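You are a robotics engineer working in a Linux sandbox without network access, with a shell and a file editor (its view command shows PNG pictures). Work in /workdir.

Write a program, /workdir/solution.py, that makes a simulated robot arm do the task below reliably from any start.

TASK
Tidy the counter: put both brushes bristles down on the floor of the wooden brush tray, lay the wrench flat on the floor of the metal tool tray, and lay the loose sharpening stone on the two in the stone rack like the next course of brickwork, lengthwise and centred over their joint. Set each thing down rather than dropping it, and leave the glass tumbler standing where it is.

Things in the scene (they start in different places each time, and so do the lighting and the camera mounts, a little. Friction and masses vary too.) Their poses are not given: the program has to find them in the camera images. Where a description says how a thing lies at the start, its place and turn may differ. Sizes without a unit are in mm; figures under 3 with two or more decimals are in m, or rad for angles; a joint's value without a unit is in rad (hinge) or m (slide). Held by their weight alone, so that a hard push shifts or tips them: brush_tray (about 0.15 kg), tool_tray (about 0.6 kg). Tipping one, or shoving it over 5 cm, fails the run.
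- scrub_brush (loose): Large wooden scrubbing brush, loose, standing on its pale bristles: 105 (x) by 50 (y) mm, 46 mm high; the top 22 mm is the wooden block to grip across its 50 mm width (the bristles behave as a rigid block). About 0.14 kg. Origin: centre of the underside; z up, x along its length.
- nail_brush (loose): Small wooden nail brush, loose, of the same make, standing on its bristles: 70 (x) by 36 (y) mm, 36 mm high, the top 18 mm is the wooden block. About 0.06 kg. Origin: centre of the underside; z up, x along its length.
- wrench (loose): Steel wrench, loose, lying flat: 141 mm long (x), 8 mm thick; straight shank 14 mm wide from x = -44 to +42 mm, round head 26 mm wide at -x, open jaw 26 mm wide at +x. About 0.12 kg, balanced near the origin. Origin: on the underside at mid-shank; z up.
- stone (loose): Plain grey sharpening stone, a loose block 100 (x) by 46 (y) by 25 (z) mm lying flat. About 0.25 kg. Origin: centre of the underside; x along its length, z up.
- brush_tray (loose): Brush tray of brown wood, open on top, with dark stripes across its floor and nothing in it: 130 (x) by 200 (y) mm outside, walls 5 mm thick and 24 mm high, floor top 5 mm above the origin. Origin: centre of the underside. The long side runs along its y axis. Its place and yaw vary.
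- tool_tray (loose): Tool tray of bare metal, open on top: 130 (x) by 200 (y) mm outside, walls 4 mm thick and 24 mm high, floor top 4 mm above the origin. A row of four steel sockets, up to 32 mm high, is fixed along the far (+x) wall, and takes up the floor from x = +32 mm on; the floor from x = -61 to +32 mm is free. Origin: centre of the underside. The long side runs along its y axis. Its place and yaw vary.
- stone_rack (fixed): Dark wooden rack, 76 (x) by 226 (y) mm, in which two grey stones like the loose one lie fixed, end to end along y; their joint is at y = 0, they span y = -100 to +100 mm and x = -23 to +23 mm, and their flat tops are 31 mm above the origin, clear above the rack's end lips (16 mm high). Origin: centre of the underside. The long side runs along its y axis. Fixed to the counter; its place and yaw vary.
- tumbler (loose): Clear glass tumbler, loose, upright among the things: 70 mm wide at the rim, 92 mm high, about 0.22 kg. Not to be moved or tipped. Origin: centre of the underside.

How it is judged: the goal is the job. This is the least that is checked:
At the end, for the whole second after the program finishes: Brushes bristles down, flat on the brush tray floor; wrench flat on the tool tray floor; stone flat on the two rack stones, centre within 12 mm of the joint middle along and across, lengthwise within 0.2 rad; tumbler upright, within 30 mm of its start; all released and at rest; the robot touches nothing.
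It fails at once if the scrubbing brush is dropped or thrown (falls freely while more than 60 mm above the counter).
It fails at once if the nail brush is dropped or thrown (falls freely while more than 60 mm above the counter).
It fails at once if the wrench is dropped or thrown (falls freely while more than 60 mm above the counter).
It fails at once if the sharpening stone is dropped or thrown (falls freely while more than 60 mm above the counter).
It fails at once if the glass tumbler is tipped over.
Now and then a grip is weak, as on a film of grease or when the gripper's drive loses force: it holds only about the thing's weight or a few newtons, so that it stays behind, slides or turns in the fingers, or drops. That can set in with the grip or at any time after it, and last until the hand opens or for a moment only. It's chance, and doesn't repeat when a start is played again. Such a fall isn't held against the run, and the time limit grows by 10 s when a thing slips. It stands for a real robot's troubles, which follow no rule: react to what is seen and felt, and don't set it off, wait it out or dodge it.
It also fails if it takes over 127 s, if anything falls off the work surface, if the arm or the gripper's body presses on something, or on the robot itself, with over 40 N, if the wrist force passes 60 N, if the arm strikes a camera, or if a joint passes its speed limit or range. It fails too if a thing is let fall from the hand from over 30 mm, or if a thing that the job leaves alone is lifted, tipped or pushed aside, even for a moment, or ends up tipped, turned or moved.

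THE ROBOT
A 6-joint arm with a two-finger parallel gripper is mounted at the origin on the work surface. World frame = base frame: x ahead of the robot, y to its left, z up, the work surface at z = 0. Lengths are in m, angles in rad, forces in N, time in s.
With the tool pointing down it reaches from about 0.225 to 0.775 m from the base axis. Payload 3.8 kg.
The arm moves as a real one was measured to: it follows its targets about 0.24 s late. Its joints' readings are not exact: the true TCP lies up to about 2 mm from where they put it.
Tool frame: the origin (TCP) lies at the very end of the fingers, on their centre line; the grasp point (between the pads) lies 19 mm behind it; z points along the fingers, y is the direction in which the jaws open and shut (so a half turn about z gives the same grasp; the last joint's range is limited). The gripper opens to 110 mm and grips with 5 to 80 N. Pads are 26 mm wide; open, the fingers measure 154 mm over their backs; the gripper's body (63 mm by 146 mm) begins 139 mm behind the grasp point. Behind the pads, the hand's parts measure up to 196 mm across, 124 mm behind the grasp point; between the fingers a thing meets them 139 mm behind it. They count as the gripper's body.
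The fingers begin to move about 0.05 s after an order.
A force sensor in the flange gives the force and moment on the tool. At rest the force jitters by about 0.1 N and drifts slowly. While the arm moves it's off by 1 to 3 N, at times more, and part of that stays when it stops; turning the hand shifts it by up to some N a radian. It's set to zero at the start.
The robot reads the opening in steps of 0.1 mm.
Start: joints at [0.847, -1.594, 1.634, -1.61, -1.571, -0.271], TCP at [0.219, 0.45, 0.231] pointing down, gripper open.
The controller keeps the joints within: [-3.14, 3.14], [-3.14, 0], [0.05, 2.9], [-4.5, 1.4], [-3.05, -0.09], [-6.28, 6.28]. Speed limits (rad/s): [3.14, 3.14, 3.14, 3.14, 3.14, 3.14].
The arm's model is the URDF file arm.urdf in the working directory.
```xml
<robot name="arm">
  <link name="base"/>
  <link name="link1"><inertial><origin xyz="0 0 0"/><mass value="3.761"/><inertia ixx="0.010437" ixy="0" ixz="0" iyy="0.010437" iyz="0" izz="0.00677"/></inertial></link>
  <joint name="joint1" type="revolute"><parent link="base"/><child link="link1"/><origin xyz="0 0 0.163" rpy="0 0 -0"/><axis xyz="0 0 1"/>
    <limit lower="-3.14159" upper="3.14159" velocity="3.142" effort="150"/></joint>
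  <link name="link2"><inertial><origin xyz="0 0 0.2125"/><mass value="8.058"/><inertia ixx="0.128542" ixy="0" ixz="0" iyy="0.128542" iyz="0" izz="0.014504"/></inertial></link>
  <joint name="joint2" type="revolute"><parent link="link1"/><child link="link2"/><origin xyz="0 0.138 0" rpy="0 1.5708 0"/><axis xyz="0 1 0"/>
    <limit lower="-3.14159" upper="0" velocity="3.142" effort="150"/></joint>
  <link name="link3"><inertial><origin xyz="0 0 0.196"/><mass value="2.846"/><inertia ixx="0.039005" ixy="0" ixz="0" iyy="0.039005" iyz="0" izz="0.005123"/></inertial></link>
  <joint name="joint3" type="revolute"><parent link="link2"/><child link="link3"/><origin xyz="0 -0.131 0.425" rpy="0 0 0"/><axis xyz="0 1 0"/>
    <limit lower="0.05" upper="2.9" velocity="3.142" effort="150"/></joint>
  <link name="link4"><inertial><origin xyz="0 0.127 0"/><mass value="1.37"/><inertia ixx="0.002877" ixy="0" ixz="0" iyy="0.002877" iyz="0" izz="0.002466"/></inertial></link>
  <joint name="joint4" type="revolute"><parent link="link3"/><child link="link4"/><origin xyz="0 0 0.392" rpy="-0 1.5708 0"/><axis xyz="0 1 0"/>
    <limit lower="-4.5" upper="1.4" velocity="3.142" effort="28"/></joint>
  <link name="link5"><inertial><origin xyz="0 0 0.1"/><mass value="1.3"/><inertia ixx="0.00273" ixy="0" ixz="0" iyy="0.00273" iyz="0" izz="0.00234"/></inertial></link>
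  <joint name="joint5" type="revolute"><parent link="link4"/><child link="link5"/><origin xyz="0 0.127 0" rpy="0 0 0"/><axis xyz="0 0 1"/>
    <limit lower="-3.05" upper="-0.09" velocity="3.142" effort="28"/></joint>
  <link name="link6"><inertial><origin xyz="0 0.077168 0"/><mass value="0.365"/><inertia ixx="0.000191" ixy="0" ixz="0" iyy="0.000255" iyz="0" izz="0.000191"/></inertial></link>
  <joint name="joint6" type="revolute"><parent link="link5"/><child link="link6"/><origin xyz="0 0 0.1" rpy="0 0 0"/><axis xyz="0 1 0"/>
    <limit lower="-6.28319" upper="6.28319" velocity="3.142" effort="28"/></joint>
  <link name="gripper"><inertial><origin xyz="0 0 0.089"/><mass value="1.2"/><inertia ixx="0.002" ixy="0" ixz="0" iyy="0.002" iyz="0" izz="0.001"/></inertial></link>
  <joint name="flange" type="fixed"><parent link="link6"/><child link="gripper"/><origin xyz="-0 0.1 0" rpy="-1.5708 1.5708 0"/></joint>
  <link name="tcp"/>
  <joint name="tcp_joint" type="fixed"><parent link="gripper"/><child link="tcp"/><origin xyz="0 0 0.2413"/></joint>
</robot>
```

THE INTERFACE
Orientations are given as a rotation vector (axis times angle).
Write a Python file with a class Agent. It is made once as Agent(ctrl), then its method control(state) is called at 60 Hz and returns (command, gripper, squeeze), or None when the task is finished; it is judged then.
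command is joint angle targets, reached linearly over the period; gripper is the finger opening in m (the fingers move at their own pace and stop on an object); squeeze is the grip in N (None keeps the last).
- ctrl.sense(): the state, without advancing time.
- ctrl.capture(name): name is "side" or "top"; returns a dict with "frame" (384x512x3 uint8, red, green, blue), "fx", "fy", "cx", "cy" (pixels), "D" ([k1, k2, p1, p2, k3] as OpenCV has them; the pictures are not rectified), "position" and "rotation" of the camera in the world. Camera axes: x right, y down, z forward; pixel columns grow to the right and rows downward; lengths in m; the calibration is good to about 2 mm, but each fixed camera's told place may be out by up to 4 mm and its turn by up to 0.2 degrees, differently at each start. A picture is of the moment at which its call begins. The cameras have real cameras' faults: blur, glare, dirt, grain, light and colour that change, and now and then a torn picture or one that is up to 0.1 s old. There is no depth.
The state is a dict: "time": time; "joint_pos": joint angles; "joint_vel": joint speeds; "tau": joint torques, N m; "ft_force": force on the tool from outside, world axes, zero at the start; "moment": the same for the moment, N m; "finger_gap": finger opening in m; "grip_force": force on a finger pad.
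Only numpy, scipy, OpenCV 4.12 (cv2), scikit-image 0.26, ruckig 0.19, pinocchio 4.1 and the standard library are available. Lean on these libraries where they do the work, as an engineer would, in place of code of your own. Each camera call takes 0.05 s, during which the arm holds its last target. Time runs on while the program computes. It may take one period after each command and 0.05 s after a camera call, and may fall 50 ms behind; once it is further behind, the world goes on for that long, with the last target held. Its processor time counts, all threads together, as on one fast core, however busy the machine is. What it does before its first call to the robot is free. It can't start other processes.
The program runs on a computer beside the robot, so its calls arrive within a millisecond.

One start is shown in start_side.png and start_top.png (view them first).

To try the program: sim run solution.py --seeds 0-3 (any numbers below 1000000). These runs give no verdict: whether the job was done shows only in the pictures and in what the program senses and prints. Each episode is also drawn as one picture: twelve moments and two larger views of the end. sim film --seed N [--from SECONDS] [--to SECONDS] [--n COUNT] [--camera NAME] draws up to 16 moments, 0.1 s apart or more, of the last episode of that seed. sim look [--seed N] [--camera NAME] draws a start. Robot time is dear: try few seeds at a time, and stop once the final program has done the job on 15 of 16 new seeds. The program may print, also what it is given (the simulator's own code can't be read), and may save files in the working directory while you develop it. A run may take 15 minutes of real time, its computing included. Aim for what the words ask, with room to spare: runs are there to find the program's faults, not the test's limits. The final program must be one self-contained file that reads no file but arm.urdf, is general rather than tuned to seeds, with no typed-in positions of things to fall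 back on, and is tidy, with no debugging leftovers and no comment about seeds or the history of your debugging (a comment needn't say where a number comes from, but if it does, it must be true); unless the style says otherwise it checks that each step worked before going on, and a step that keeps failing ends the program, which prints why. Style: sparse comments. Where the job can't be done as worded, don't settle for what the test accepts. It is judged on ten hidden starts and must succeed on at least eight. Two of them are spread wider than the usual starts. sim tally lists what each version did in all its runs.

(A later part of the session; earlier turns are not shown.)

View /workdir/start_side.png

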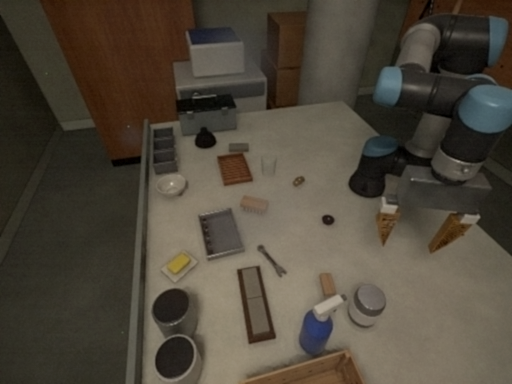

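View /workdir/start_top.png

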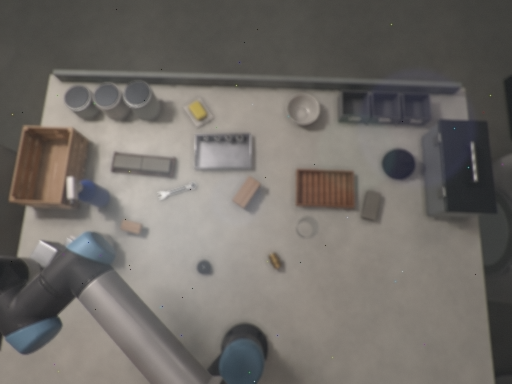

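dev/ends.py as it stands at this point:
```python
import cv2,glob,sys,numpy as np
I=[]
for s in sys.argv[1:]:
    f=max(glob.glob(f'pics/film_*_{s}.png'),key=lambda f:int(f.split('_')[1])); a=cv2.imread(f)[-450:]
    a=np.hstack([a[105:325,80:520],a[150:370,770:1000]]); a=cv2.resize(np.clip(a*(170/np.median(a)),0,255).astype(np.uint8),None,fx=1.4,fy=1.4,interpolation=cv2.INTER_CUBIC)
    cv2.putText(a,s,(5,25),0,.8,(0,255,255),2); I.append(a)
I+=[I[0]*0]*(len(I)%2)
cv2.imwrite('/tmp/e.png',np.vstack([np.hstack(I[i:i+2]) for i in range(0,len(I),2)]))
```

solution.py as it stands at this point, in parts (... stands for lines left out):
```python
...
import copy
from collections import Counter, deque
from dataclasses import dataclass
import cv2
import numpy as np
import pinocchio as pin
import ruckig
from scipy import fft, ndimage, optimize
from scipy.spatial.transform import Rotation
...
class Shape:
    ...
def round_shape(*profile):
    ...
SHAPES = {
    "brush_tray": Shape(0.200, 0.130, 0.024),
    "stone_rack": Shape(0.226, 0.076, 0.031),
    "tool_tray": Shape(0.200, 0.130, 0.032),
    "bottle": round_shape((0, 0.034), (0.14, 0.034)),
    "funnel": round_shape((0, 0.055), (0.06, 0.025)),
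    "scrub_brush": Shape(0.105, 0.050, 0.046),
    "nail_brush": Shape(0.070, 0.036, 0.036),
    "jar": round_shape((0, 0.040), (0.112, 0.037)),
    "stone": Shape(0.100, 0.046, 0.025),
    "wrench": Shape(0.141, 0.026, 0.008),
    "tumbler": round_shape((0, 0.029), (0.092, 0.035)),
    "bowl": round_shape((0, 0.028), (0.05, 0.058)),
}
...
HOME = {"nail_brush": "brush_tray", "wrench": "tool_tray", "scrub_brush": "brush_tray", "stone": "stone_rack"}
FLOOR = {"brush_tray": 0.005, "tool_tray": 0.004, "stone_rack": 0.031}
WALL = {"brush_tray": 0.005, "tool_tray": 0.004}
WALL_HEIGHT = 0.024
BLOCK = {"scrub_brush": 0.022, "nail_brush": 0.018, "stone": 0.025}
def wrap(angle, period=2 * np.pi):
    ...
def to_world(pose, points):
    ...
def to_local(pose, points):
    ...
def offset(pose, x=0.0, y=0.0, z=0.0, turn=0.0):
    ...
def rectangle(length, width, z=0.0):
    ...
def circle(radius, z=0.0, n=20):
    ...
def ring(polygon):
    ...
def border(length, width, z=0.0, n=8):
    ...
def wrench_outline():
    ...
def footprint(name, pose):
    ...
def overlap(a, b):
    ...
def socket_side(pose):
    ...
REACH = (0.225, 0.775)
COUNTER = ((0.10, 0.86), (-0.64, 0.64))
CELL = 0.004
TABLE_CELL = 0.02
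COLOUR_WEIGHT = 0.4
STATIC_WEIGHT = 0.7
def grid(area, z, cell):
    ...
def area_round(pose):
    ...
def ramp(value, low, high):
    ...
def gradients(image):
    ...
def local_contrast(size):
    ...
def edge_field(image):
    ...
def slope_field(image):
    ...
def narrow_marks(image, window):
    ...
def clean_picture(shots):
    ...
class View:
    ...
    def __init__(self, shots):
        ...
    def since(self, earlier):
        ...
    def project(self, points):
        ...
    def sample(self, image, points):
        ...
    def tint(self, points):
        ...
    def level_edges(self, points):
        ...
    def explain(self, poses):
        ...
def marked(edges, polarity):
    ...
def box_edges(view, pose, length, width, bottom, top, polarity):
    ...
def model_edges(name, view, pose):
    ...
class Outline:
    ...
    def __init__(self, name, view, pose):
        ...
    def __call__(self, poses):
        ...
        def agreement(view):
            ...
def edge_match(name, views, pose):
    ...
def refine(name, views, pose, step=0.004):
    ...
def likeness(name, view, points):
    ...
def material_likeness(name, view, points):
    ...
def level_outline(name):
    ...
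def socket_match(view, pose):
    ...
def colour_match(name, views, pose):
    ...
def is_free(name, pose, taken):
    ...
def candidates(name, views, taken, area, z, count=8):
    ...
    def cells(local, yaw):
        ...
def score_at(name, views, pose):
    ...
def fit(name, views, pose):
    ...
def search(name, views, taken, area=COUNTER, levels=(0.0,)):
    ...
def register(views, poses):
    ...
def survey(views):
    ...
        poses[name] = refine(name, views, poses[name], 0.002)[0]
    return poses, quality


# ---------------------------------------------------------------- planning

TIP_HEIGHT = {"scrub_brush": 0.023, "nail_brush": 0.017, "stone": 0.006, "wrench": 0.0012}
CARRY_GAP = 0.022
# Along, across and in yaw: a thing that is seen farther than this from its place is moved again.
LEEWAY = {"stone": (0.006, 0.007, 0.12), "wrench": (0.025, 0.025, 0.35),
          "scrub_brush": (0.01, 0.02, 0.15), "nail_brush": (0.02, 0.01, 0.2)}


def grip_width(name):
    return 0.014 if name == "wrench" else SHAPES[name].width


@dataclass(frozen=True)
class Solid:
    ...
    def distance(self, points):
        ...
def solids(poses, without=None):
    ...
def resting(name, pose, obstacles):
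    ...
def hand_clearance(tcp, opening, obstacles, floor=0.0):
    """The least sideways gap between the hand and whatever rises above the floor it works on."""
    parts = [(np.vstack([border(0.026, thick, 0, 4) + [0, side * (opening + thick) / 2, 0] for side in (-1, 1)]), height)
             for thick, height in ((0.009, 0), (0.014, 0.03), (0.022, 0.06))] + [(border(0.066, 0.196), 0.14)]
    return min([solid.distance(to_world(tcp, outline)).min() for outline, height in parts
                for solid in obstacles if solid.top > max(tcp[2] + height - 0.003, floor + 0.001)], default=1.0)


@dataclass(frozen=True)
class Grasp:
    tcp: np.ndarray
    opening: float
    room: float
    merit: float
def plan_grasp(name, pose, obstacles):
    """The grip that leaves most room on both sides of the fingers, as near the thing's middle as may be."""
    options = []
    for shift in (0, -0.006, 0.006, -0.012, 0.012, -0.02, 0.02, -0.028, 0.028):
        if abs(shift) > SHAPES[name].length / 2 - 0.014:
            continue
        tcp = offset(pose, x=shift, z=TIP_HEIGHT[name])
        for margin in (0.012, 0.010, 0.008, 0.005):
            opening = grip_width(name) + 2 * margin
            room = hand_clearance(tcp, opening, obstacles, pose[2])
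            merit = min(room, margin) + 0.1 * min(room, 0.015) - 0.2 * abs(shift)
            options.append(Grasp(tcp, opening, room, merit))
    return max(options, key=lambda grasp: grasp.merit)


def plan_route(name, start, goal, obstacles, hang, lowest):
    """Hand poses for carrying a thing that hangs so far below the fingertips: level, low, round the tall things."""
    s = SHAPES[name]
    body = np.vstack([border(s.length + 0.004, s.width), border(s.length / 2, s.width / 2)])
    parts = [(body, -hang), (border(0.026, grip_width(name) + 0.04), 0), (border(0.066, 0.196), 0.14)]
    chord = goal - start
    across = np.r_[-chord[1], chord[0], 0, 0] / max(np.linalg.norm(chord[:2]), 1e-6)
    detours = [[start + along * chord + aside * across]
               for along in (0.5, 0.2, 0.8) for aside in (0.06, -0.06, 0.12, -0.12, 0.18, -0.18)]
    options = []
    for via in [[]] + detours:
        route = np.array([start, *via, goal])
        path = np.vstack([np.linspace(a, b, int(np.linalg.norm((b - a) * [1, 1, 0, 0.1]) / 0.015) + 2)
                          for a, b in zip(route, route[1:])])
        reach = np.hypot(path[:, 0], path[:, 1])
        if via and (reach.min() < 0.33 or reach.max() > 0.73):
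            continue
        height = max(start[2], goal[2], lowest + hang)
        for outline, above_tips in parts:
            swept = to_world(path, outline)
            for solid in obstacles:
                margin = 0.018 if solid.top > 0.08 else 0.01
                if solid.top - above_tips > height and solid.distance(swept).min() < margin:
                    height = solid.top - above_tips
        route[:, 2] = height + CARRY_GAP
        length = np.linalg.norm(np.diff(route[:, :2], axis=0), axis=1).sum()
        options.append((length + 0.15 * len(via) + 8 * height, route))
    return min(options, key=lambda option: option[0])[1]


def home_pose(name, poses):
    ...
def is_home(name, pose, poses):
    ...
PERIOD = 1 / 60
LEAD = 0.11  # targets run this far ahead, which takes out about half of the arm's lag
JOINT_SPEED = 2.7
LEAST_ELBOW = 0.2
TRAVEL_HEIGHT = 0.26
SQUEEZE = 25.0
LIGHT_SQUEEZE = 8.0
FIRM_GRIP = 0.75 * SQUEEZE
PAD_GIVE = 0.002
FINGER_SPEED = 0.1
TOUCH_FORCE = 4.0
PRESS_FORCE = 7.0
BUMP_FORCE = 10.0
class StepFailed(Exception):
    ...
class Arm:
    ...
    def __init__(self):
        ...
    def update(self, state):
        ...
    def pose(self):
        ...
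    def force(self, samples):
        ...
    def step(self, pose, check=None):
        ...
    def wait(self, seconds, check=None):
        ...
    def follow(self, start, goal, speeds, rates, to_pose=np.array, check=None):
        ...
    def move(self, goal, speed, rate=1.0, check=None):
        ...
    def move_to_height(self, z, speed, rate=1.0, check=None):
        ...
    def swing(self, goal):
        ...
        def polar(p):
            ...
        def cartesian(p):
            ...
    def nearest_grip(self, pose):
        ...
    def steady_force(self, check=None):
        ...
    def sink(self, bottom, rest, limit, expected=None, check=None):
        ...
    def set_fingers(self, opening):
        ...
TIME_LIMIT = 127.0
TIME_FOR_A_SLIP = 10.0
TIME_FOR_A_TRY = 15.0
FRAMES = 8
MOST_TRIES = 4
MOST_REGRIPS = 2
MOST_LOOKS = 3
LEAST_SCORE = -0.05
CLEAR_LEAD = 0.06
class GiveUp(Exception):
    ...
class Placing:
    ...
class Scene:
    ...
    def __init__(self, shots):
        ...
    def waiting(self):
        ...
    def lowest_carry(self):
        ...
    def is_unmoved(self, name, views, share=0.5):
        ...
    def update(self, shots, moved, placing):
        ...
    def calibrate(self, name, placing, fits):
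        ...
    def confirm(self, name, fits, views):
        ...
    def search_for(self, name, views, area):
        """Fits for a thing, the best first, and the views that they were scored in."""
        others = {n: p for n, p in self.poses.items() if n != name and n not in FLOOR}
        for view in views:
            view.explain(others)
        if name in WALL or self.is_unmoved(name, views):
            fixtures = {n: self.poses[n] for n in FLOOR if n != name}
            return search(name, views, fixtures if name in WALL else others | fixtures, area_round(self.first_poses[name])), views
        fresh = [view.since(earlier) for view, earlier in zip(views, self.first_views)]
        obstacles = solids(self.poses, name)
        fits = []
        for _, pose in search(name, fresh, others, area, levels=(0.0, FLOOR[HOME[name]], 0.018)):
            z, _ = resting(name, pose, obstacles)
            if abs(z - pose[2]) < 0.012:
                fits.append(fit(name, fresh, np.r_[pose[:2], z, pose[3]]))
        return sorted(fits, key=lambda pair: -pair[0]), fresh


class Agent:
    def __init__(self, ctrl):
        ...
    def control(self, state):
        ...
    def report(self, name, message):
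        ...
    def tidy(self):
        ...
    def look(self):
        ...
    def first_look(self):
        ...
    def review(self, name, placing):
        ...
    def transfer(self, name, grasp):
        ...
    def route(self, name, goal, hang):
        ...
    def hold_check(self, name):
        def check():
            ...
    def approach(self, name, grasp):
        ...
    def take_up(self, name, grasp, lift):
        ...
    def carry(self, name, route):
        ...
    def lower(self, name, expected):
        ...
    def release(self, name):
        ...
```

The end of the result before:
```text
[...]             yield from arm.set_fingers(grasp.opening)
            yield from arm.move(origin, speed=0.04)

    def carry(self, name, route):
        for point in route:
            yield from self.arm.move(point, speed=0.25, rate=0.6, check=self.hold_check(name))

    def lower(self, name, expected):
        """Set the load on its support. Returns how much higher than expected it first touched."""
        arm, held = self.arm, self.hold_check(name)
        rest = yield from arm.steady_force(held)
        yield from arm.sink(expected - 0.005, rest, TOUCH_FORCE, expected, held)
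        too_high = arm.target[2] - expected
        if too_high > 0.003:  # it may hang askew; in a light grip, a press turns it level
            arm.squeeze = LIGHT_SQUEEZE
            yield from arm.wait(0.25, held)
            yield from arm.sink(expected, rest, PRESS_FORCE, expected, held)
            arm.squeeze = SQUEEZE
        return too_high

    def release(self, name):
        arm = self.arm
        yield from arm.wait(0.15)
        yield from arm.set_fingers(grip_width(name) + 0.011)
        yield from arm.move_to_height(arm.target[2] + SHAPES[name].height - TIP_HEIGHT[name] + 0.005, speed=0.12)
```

```bash
cd /workdir; python - <<'E'
s=open('solution.py').read()
s=s.replace("    room: float\n","").replace("Grasp(tcp, opening, room, merit)","Grasp(tcp, opening, merit)")
s=s.replace("margin = 0.018 if","margin = 0.025 if")
s=s.replace('''    parts = [(np.vstack([border(0.026, thick, 0, 4) + [0, side * (opening + thick) / 2, 0] for side in (-1, 1)]), height)
             for thick, height in ((0.009, 0), (0.014, 0.03), (0.022, 0.06))] + [(border(0.066, 0.196), 0.14)]
''','''    parts = [(border(0.026, thick, 0, 4) + [0, side * (opening + thick) / 2, 0], height)
             for thick, height in FINGER_TAPER for side in (-1, 1)] + [PALM]
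''').replace("0.04), 0), (border(0.066, 0.196), 0.14)]","0.04), 0), PALM]")
s=s.replace("CARRY_GAP = 0.022\n","CARRY_GAP = 0.022\n# A finger's thickness and the outline of the hand's wide parts, each with its height above the fingertips.\nFINGER_TAPER = ((0.009, 0), (0.014, 0.03), (0.022, 0.06))\nPALM = (border(0.066, 0.196), 0.14)\n")
s=s.replace('''            return search(name, views, fixtures if name in WALL else others | fixtures, area_round(self.first_poses[name])), views
''','''            taken = fixtures if name in WALL else fixtures | others
            return search(name, views, taken, area_round(self.first_poses[name])), views
''')
open('solution.py','w').write(s)
E
awk 'length>120' solution.py; md5sum solution.py; sim run solution.py --seeds 1000-1007 | grep -v -e drawn -e printed:; python dev/ends.py $(seq 1000 1007)
```

View /tmp/e.png

```text
1fb0859cdd83e6555cd19efb61e88199  solution.py
seed 1000: ran (66.63 s, 5.32 s of it while the program computed)
  peaks (forces smoothed over 0.04 s; joint_speed as a share of its limit): {'wrist_N': 8.43, 'joint_speed': 0.57}
    16.3 s, nail_brush: in its place, 2 mm off along and 2 mm across.
    32.8 s, wrench: in its place, 4 mm off along and 0 mm across.
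    47.6 s, scrub_brush: in its place, 2 mm off along and 1 mm across.
    63.4 s, stone: in its place, 3 mm off along and 1 mm across.
    Done: everything is in its place.
seed 1001: ran (62.93 s, 5.76 s of it while the program computed)
  peaks (forces smoothed over 0.04 s; joint_speed as a share of its limit): {'wrist_N': 8.95, 'joint_speed': 0.53}
    16.5 s, nail_brush: in its place, 2 mm off along and 1 mm across.
    31.2 s, wrench: in its place, 5 mm off along and 2 mm across.
    44.8 s, scrub_brush: in its place, 3 mm off along and 0 mm across.
    59.6 s, stone: in its place, 5 mm off along and 1 mm across.
    Done: everything is in its place.
seed 1002: ran (72.3 s, 7.0 s of it while the program computed)
  peaks (forces smoothed over 0.04 s; joint_speed as a share of its limit): {'wrist_N': 9.2, 'joint_speed': 0.49}
    16.4 s, nail_brush: in its place, 1 mm off along and 2 mm across.
    31.8 s, wrench: in its place, 1 mm off along and 3 mm across.
    46.6 s, scrub_brush: in its place, 0 mm off along and 2 mm across.
    53.6 s, stone: it slipped from the fingers.
    55.9 s, stone: not in its place, 22 mm off along and 117 mm across.
    69.1 s, stone: in its place, 4 mm off along and 0 mm across.
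    Done: everything is in its place.
seed 1003: ran (75.27 s, 6.72 s of it while the program computed)
  peaks (forces smoothed over 0.04 s; joint_speed as a share of its limit): {'wrist_N': 8.88, 'joint_speed': 0.51}
    17.7 s, nail_brush: in its place, 4 mm off along and 5 mm across.
    32.3 s, wrench: in its place, 4 mm off along and 0 mm across.
    48.5 s, scrub_brush: in its place, 10 mm off along and 0 mm across.
    55.3 s, stone: it slipped from the fingers.
    57.9 s, stone: not in its place, 204 mm off along and 142 mm across.
    72.2 s, stone: in its place, 3 mm off along and 0 mm across.
    Done: everything is in its place.
seed 1004: ran (64.95 s, 6.75 s of it while the program computed)
  peaks (forces smoothed over 0.04 s; joint_speed as a share of its limit): {'wrist_N': 8.0, 'joint_speed': 0.48}
    16.0 s, nail_brush: in its place, 4 mm off along and 5 mm across.
    31.2 s, wrench: in its place, 1 mm off along and 1 mm across.
    47.4 s, scrub_brush: in its place, 3 mm off along and 1 mm across.
    61.5 s, stone: in its place, 1 mm off along and 1 mm across.
    Done: everything is in its place.
seed 1005: ran (67.23 s, 6.05 s of it while the program computed)
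  peaks (forces smoothed over 0.04 s; joint_speed as a share of its limit): {'wrist_N': 9.82, 'joint_speed': 0.48}
    16.0 s, nail_brush: in its place, 1 mm off along and 2 mm across.
    31.5 s, wrench: in its place, 0 mm off along and 0 mm across.
    49.8 s, scrub_brush: in its place, 1 mm off along and 3 mm across.
    63.7 s, stone: in its place, 2 mm off along and 0 mm across.
    Done: everything is in its place.
seed 1006: ran (66.3 s, 5.62 s of it while the program computed)
  peaks (forces smoothed over 0.04 s; joint_speed as a share of its limit): {'wrist_N': 8.21, 'joint_speed': 0.57}
    17.2 s, nail_brush: in its place, 2 mm off along and 3 mm across.
    29.5 s, wrench: its support was felt +3 mm from the expected height.
    32.6 s, wrench: in its place, 4 mm off along and 2 mm across.
    48.0 s, scrub_brush: in its place, 2 mm off along and 0 mm across.
    63.1 s, stone: in its place, 2 mm off along and 1 mm across.
    Done: everything is in its place.
seed 1007: ran (76.44 s, 6.94 s of it while the program computed)
  peaks (forces smoothed over 0.04 s; joint_speed as a share of its limit): {'wrist_N': 7.92, 'joint_speed': 0.48}
    17.0 s, nail_brush: in its place, 4 mm off along and 1 mm across.
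    24.2 s, wrench: it slipped from the fingers.
    27.3 s, wrench: not in its place, 615 mm off along and 2 mm across.
    43.5 s, wrench: in its place, 11 mm off along and 1 mm across.
    57.5 s, scrub_brush: in its place, 3 mm off along and 0 mm across.
    72.8 s, stone: in its place, 3 mm off along and 1 mm across.
    Done: everything is in its place.
8 run
```

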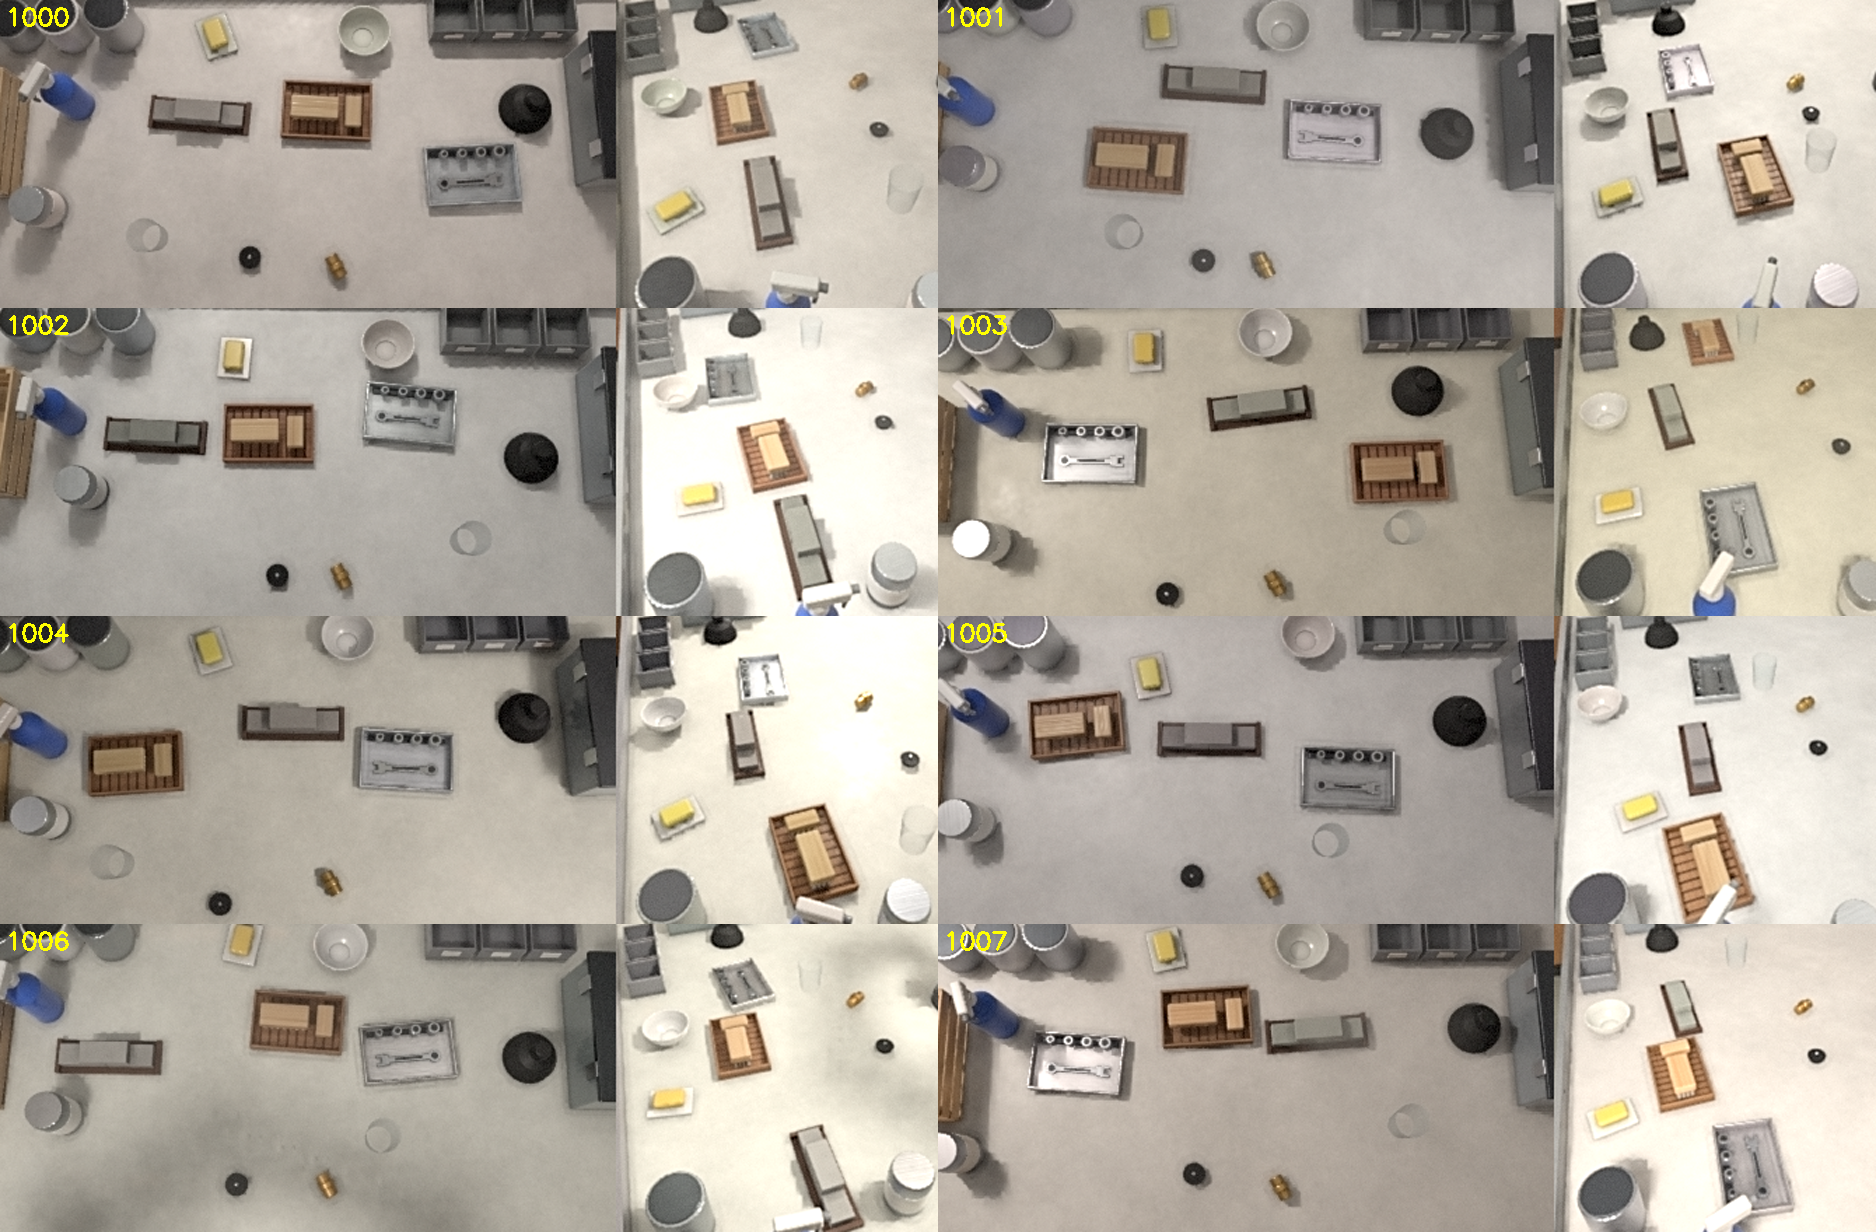

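```bash
cd /workdir; md5sum solution.py; sim run solution.py --seeds 1008-1015 | grep -v -e drawn -e printed:; python dev/ends.py $(seq 1008 1015); sim tally | tail -30
```

```text
1fb0859cdd83e6555cd19efb61e88199  solution.py
seed 1008: ran (65.73 s, 7.13 s of it while the program computed)
  peaks (forces smoothed over 0.04 s; joint_speed as a share of its limit): {'wrist_N': 8.59, 'joint_speed': 0.51}
    19.0 s, nail_brush: in its place, 1 mm off along and 3 mm across.
    33.1 s, wrench: in its place, 12 mm off along and 0 mm across.
    48.5 s, scrub_brush: in its place, 1 mm off along and 0 mm across.
    62.2 s, stone: in its place, 0 mm off along and 1 mm across.
    Done: everything is in its place.
seed 1009: ran (65.57 s, 6.87 s of it while the program computed)
  peaks (forces smoothed over 0.04 s; joint_speed as a share of its limit): {'wrist_N': 9.1, 'joint_speed': 0.56}
    19.1 s, nail_brush: in its place, 0 mm off along and 1 mm across.
    33.6 s, wrench: in its place, 3 mm off along and 0 mm across.
    47.3 s, scrub_brush: in its place, 1 mm off along and 2 mm across.
    62.5 s, stone: in its place, 4 mm off along and 0 mm across.
    Done: everything is in its place.
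seed 1010: ran (79.35 s, 7.95 s of it while the program computed)
  peaks (forces smoothed over 0.04 s; joint_speed as a share of its limit): {'wrist_N': 8.95, 'joint_speed': 0.48}
    22.2 s, nail_brush: in its place, 2 mm off along and 1 mm across.
    41.1 s, scrub_brush: in its place, 1 mm off along and 4 mm across.
    58.9 s, wrench: in its place, 1 mm off along and 0 mm across.
    72.4 s, stone: its support was felt +3 mm from the expected height.
    75.3 s, stone: in its place, 1 mm off along and 0 mm across.
    Done: everything is in its place.
seed 1011: ran (64.4 s, 6.03 s of it while the program computed)
  peaks (forces smoothed over 0.04 s; joint_speed as a share of its limit): {'wrist_N': 11.05, 'joint_speed': 0.6}
    16.9 s, nail_brush: in its place, 6 mm off along and 6 mm across.
    31.6 s, wrench: in its place, 0 mm off along and 0 mm across.
    47.0 s, scrub_brush: in its place, 1 mm off along and 1 mm across.
    58.2 s, stone: its support was felt +5 mm from the expected height.
    60.7 s, stone: in its place, 1 mm off along and 2 mm across.
    Done: everything is in its place.
seed 1012: ran (67.5 s, 5.87 s of it while the program computed)
  peaks (forces smoothed over 0.04 s; joint_speed as a share of its limit): {'wrist_N': 8.22, 'joint_speed': 0.55}
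    17.1 s, nail_brush: in its place, 3 mm off along and 0 mm across.
    32.2 s, wrench: in its place, 0 mm off along and 0 mm across.
    46.8 s, scrub_brush: in its place, 4 mm off along and 1 mm across.
    64.0 s, stone: in its place, 1 mm off along and 0 mm across.
    Done: everything is in its place.
seed 1013: ran (66.48 s, 6.54 s of it while the program computed)
  peaks (forces smoothed over 0.04 s; joint_speed as a share of its limit): {'wrist_N': 9.78, 'joint_speed': 0.49}
    18.4 s, nail_brush: in its place, 2 mm off along and 3 mm across.
    34.3 s, wrench: in its place, 5 mm off along and 3 mm across.
    49.2 s, scrub_brush: in its place, 2 mm off along and 1 mm across.
    63.5 s, stone: in its place, 1 mm off along and 1 mm across.
    Done: everything is in its place.
seed 1014: ran (78.56 s, 7.34 s of it while the program computed)
  peaks (forces smoothed over 0.04 s; joint_speed as a share of its limit): {'wrist_N': 6.27, 'joint_speed': 0.48}
    18.6 s, nail_brush: in its place, 2 mm off along and 3 mm across.
    33.4 s, scrub_brush: in its place, 2 mm off along and 2 mm across.
    40.8 s, stone: it slipped from the fingers.
    44.0 s, stone: not in its place, 303 mm off along and 240 mm across.
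    59.3 s, stone: in its place, 0 mm off along and 1 mm across.
    75.4 s, wrench: in its place, 2 mm off along and 2 mm across.
    Done: everything is in its place.
seed 1015: ran (79.26 s, 7.33 s of it while the program computed)
  peaks (forces smoothed over 0.04 s; joint_speed as a share of its limit): {'wrist_N': 8.7, 'joint_speed': 0.56}
    17.1 s, nail_brush: in its place, 8 mm off along and 7 mm across.
    32.7 s, wrench: in its place, 5 mm off along and 0 mm across.
    47.2 s, scrub_brush: in its place, 2 mm off along and 2 mm across.
    54.7 s, stone: it slipped from the fingers.
    58.0 s, stone: not in its place, 730 mm off along and 202 mm across.
    76.4 s, stone: in its place, 5 mm off along and 1 mm across.
    Done: everything is in its place.
8 run
version 1, dev/cap.py: 1 runs, on seeds 11; peak wrist force 0 N, highest fall 0 mm, largest shift of a thing to be left alone 0 mm
version 2, dev/cap.py: 1 runs, on seeds 11; peak wrist force 2 N, highest fall 0 mm, largest shift of a thing to be left alone 0 mm
version 3, dev/cap.py: 76 runs, on seeds 0-35,200-239; peak wrist force 2 N, highest fall 0 mm, largest shift of a thing to be left alone 0 mm
version 4, dev/traced.py: 1 runs, on seeds 27; peak wrist force 9 N, highest fall 0 mm, largest shift of a thing to be left alone 0 mm
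version 5, dev/traced.py: 3 runs, on seeds 11,20,23; peak wrist force 10 N, highest fall 0 mm, largest shift of a thing to be left alone 0 mm
version 6, dev/traced.py: 6 runs, on seeds 100-105; peak wrist force 9 N, highest fall 0 mm, largest shift of a thing to be left alone 0 mm
version 7, dev/traced.py: 6 runs, on seeds 103-104,106-109; peak wrist force 9 N, highest fall 0 mm, largest shift of a thing to be left alone 0 mm
version 8, dev/injected.py: 1 runs, on seeds 110; peak wrist force 27 N, highest fall 4 mm, largest shift of a thing to be left alone 0 mm
version 9, dev/injected.py: 1 runs, on seeds 111; peak wrist force 23 N, highest fall 2 mm, largest shift of a thing to be left alone 0 mm
version 10, dev/injected.py: 1 runs, on seeds 111; peak wrist force 31 N, highest fall 0 mm, largest shift of a thing to be left alone 150 mm
version 11, solution.py as it stands: 16 runs, on seeds 1000-1015; peak wrist force 11 N, highest fall 6 mm, largest shift of a thing to be left alone 0 mm
```

View /tmp/e.png

```bash
cd /workdir; cat dev/ends.py; ls; wc -l solution.py; grep -n -e '#' -e 'open(' solution.py | head -80
```

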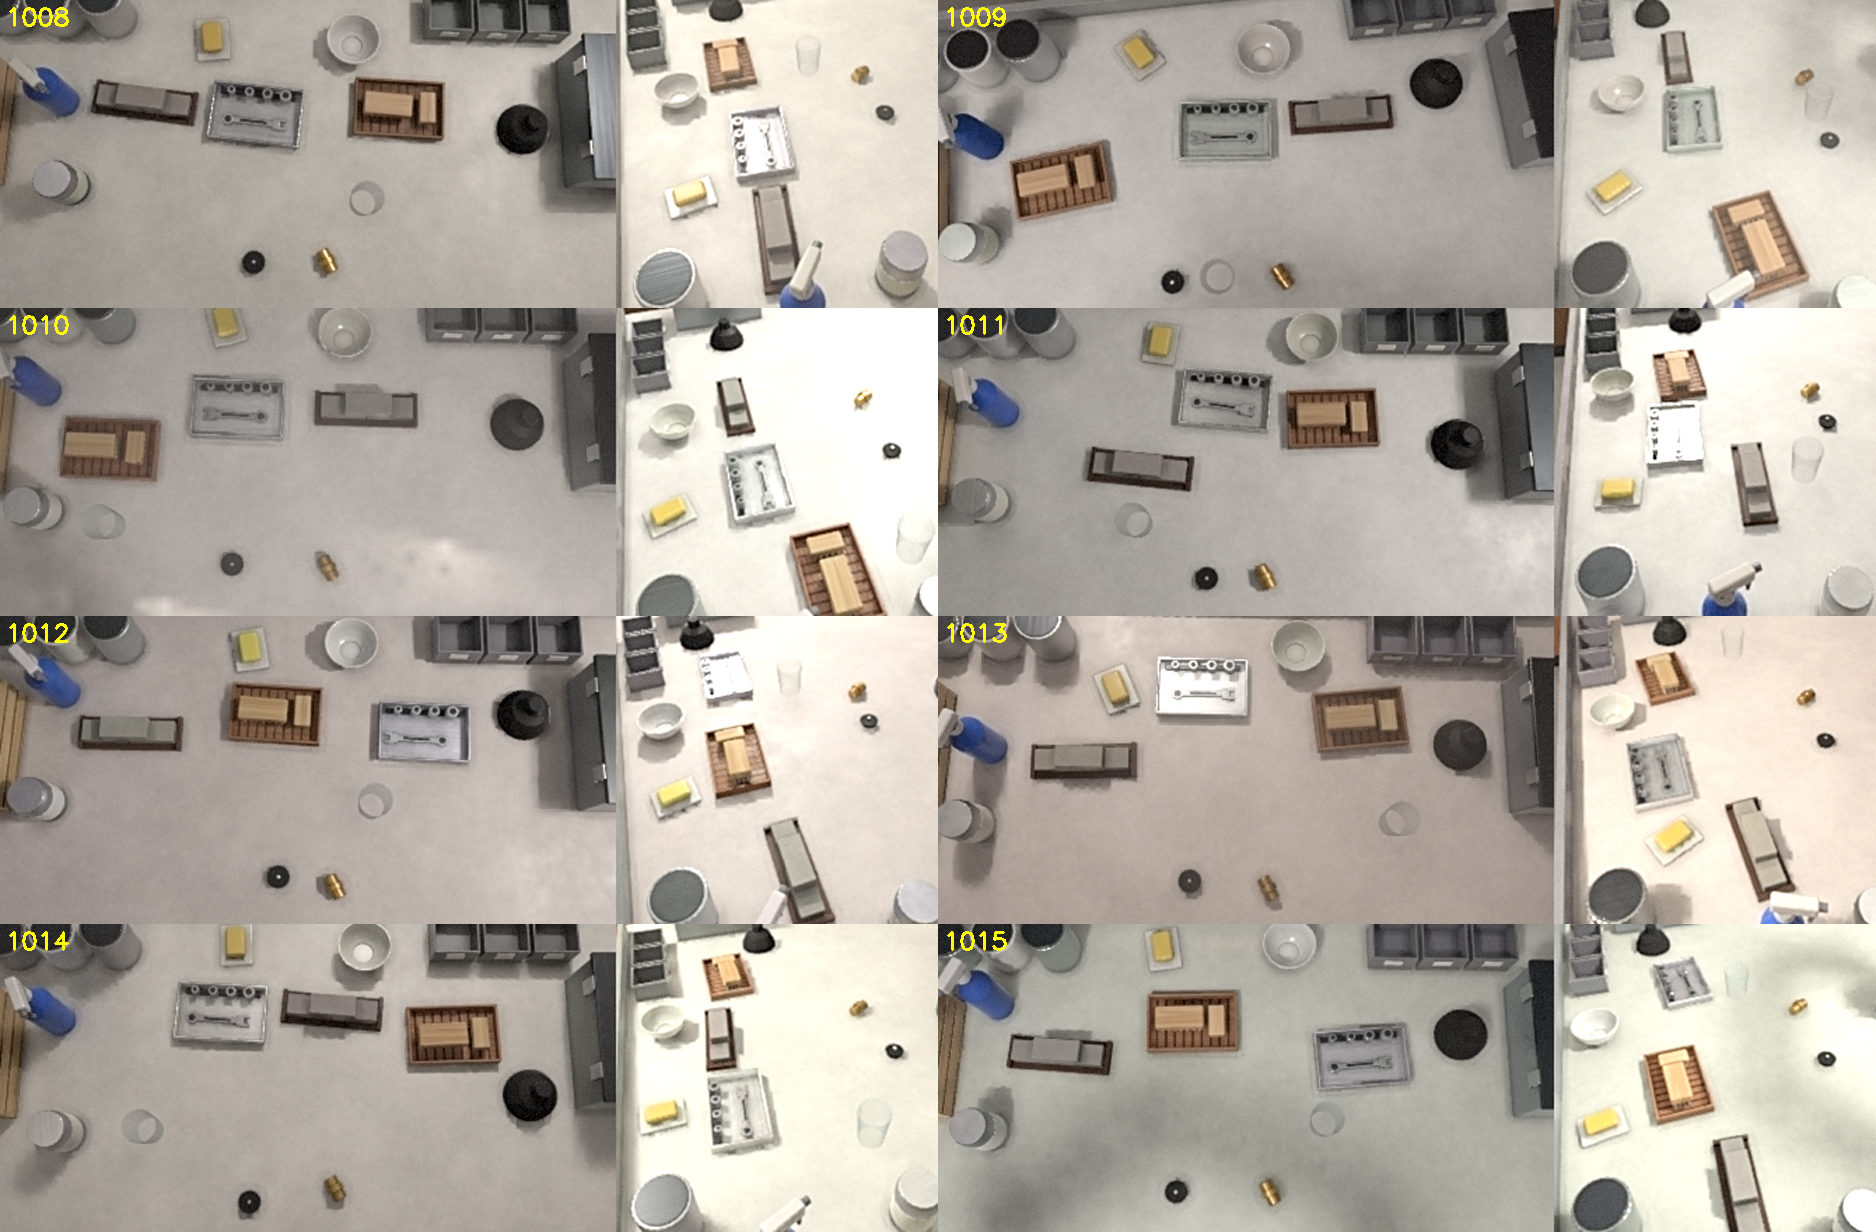

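```text
import cv2,glob,sys,numpy as np
I=[]
for s in sys.argv[1:]:
    f=max(glob.glob(f'pics/film_*_{s}.png'),key=lambda f:int(f.split('_')[1])); a=cv2.imread(f)[-450:]
    a=np.hstack([a[105:325,80:520],a[150:370,770:1000]]); a=cv2.resize(np.clip(a*(170/np.median(a)),0,255).astype(np.uint8),None,fx=1.4,fy=1.4,interpolation=cv2.INTER_CUBIC)
    cv2.putText(a,s,(5,25),0,.8,(0,255,255),2); I.append(a)
I+=[I[0]*0]*(len(I)%2)
cv2.imwrite('/tmp/e.png',np.vstack([np.hstack(I[i:i+2]) for i in range(0,len(I),2)]))
arm.urdf
data
dev
pics
solution.py
start_side.png
start_top.png
1089 solution.py
21:# ---------------------------------------------------------------- shapes
37:# In the order of search, the most distinct first. Bottle, funnel, jar and bowl are clutter to keep clear of.
52:# The stone, which needs most care, goes last: by then the cameras are calibrated to the arm.
121:# ---------------------------------------------------------------- seeing
277:    if name == "stone" and pose[2] == 0:  # its whole top face counts, or the fit slides onto the shadow
377:    if name == "tumbler":  # it shows the counter, or whatever else is behind it
408:    if name == "stone":  # shadows share its colour, but are less even
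506:# ---------------------------------------------------------------- planning
510:# A finger's thickness and the outline of the hand's wide parts, each with its height above the fingertips.
513:# Along, across and in yaw: a thing that is seen farther than this from its place is moved again.
554:            out.append(Solid(pose, 0, 0, 0.225, 0.058))  # with its spray head, whichever way that points
659:# ---------------------------------------------------------------- moving
662:LEAD = 0.11  # targets run this far ahead, which takes out about half of the arm's lag
795:# ---------------------------------------------------------------- the job
1036:        if name == "wrench":  # too thin to grip by dead reckoning, so the fingertips feel for the floor
1078:        if too_high > 0.003:  # it may hang askew; in a light grip, a press turns it level
```

```bash
cd /workdir; python - <<'E'
import cv2,glob,numpy as np
def last(s):
    f=max(glob.glob(f'pics/film_*_{s}.png'),key=lambda f:int(f.split('_')[1])); return cv2.imread(f)[-450:]
def crop(a,x,y,w,h):
    c=a[y-h:y+h,x-w:x+w].astype(float); c=np.clip((c-c.min())*255/(c.max()-c.min()),0,255).astype(np.uint8)
    return cv2.resize(c,None,fx=8,fy=8,interpolation=cv2.INTER_CUBIC)
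rows=[]
for s,(tx,ty),(sx,sy) in [(1010,(341,176),(853,220)),(1009,(368,187),(858,191))]:
    a=last(s); rows.append(np.hstack([crop(a,tx,ty,50,32),crop(a,sx,sy,32,32)]))
cv2.imwrite('/tmp/z.png',np.vstack(rows))
E
```

View /tmp/z.png

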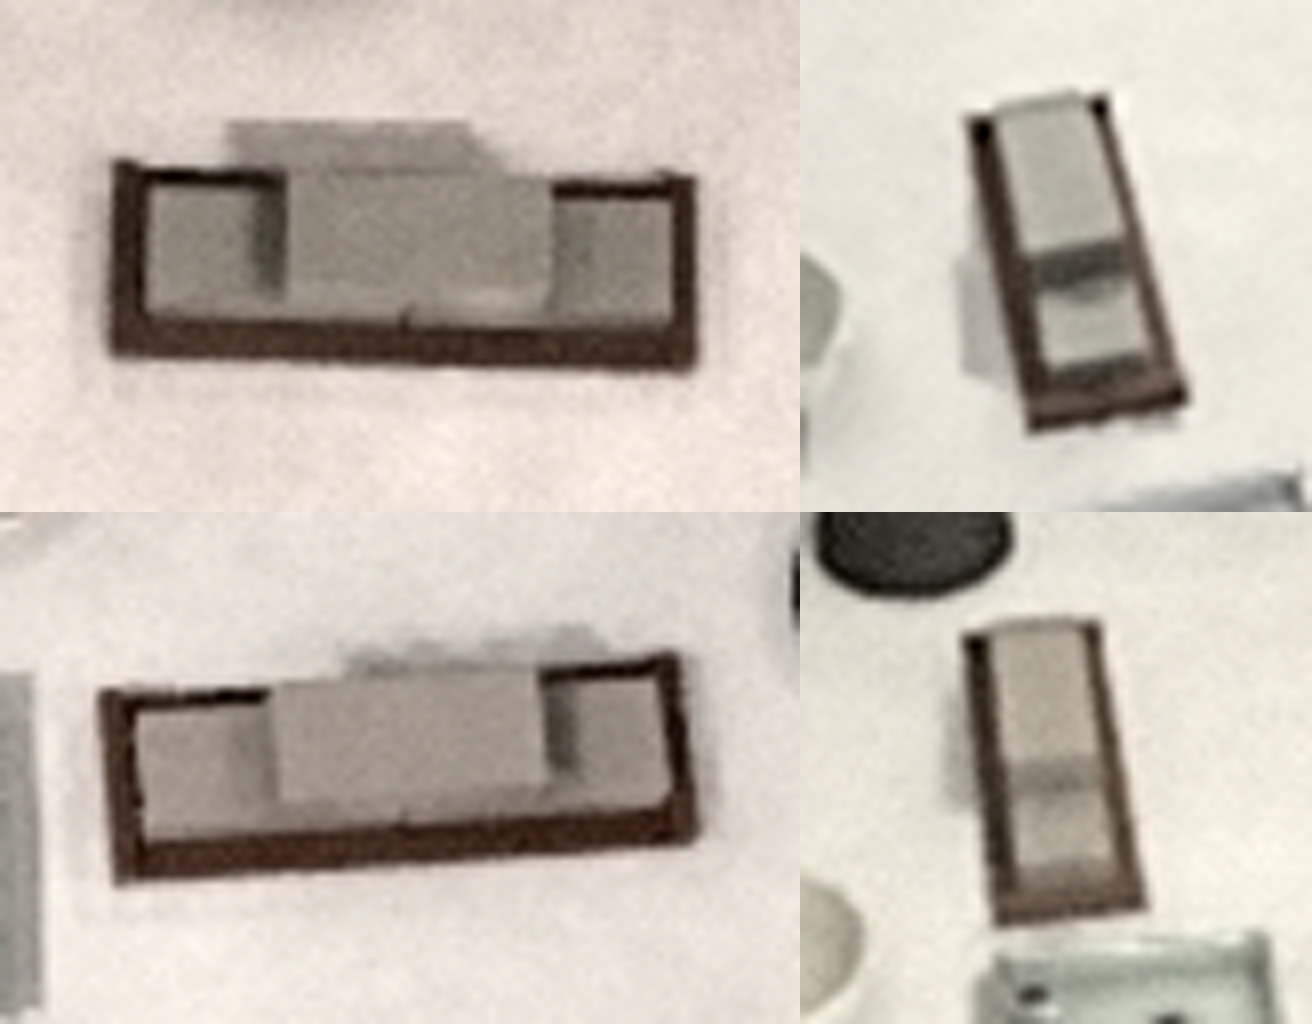

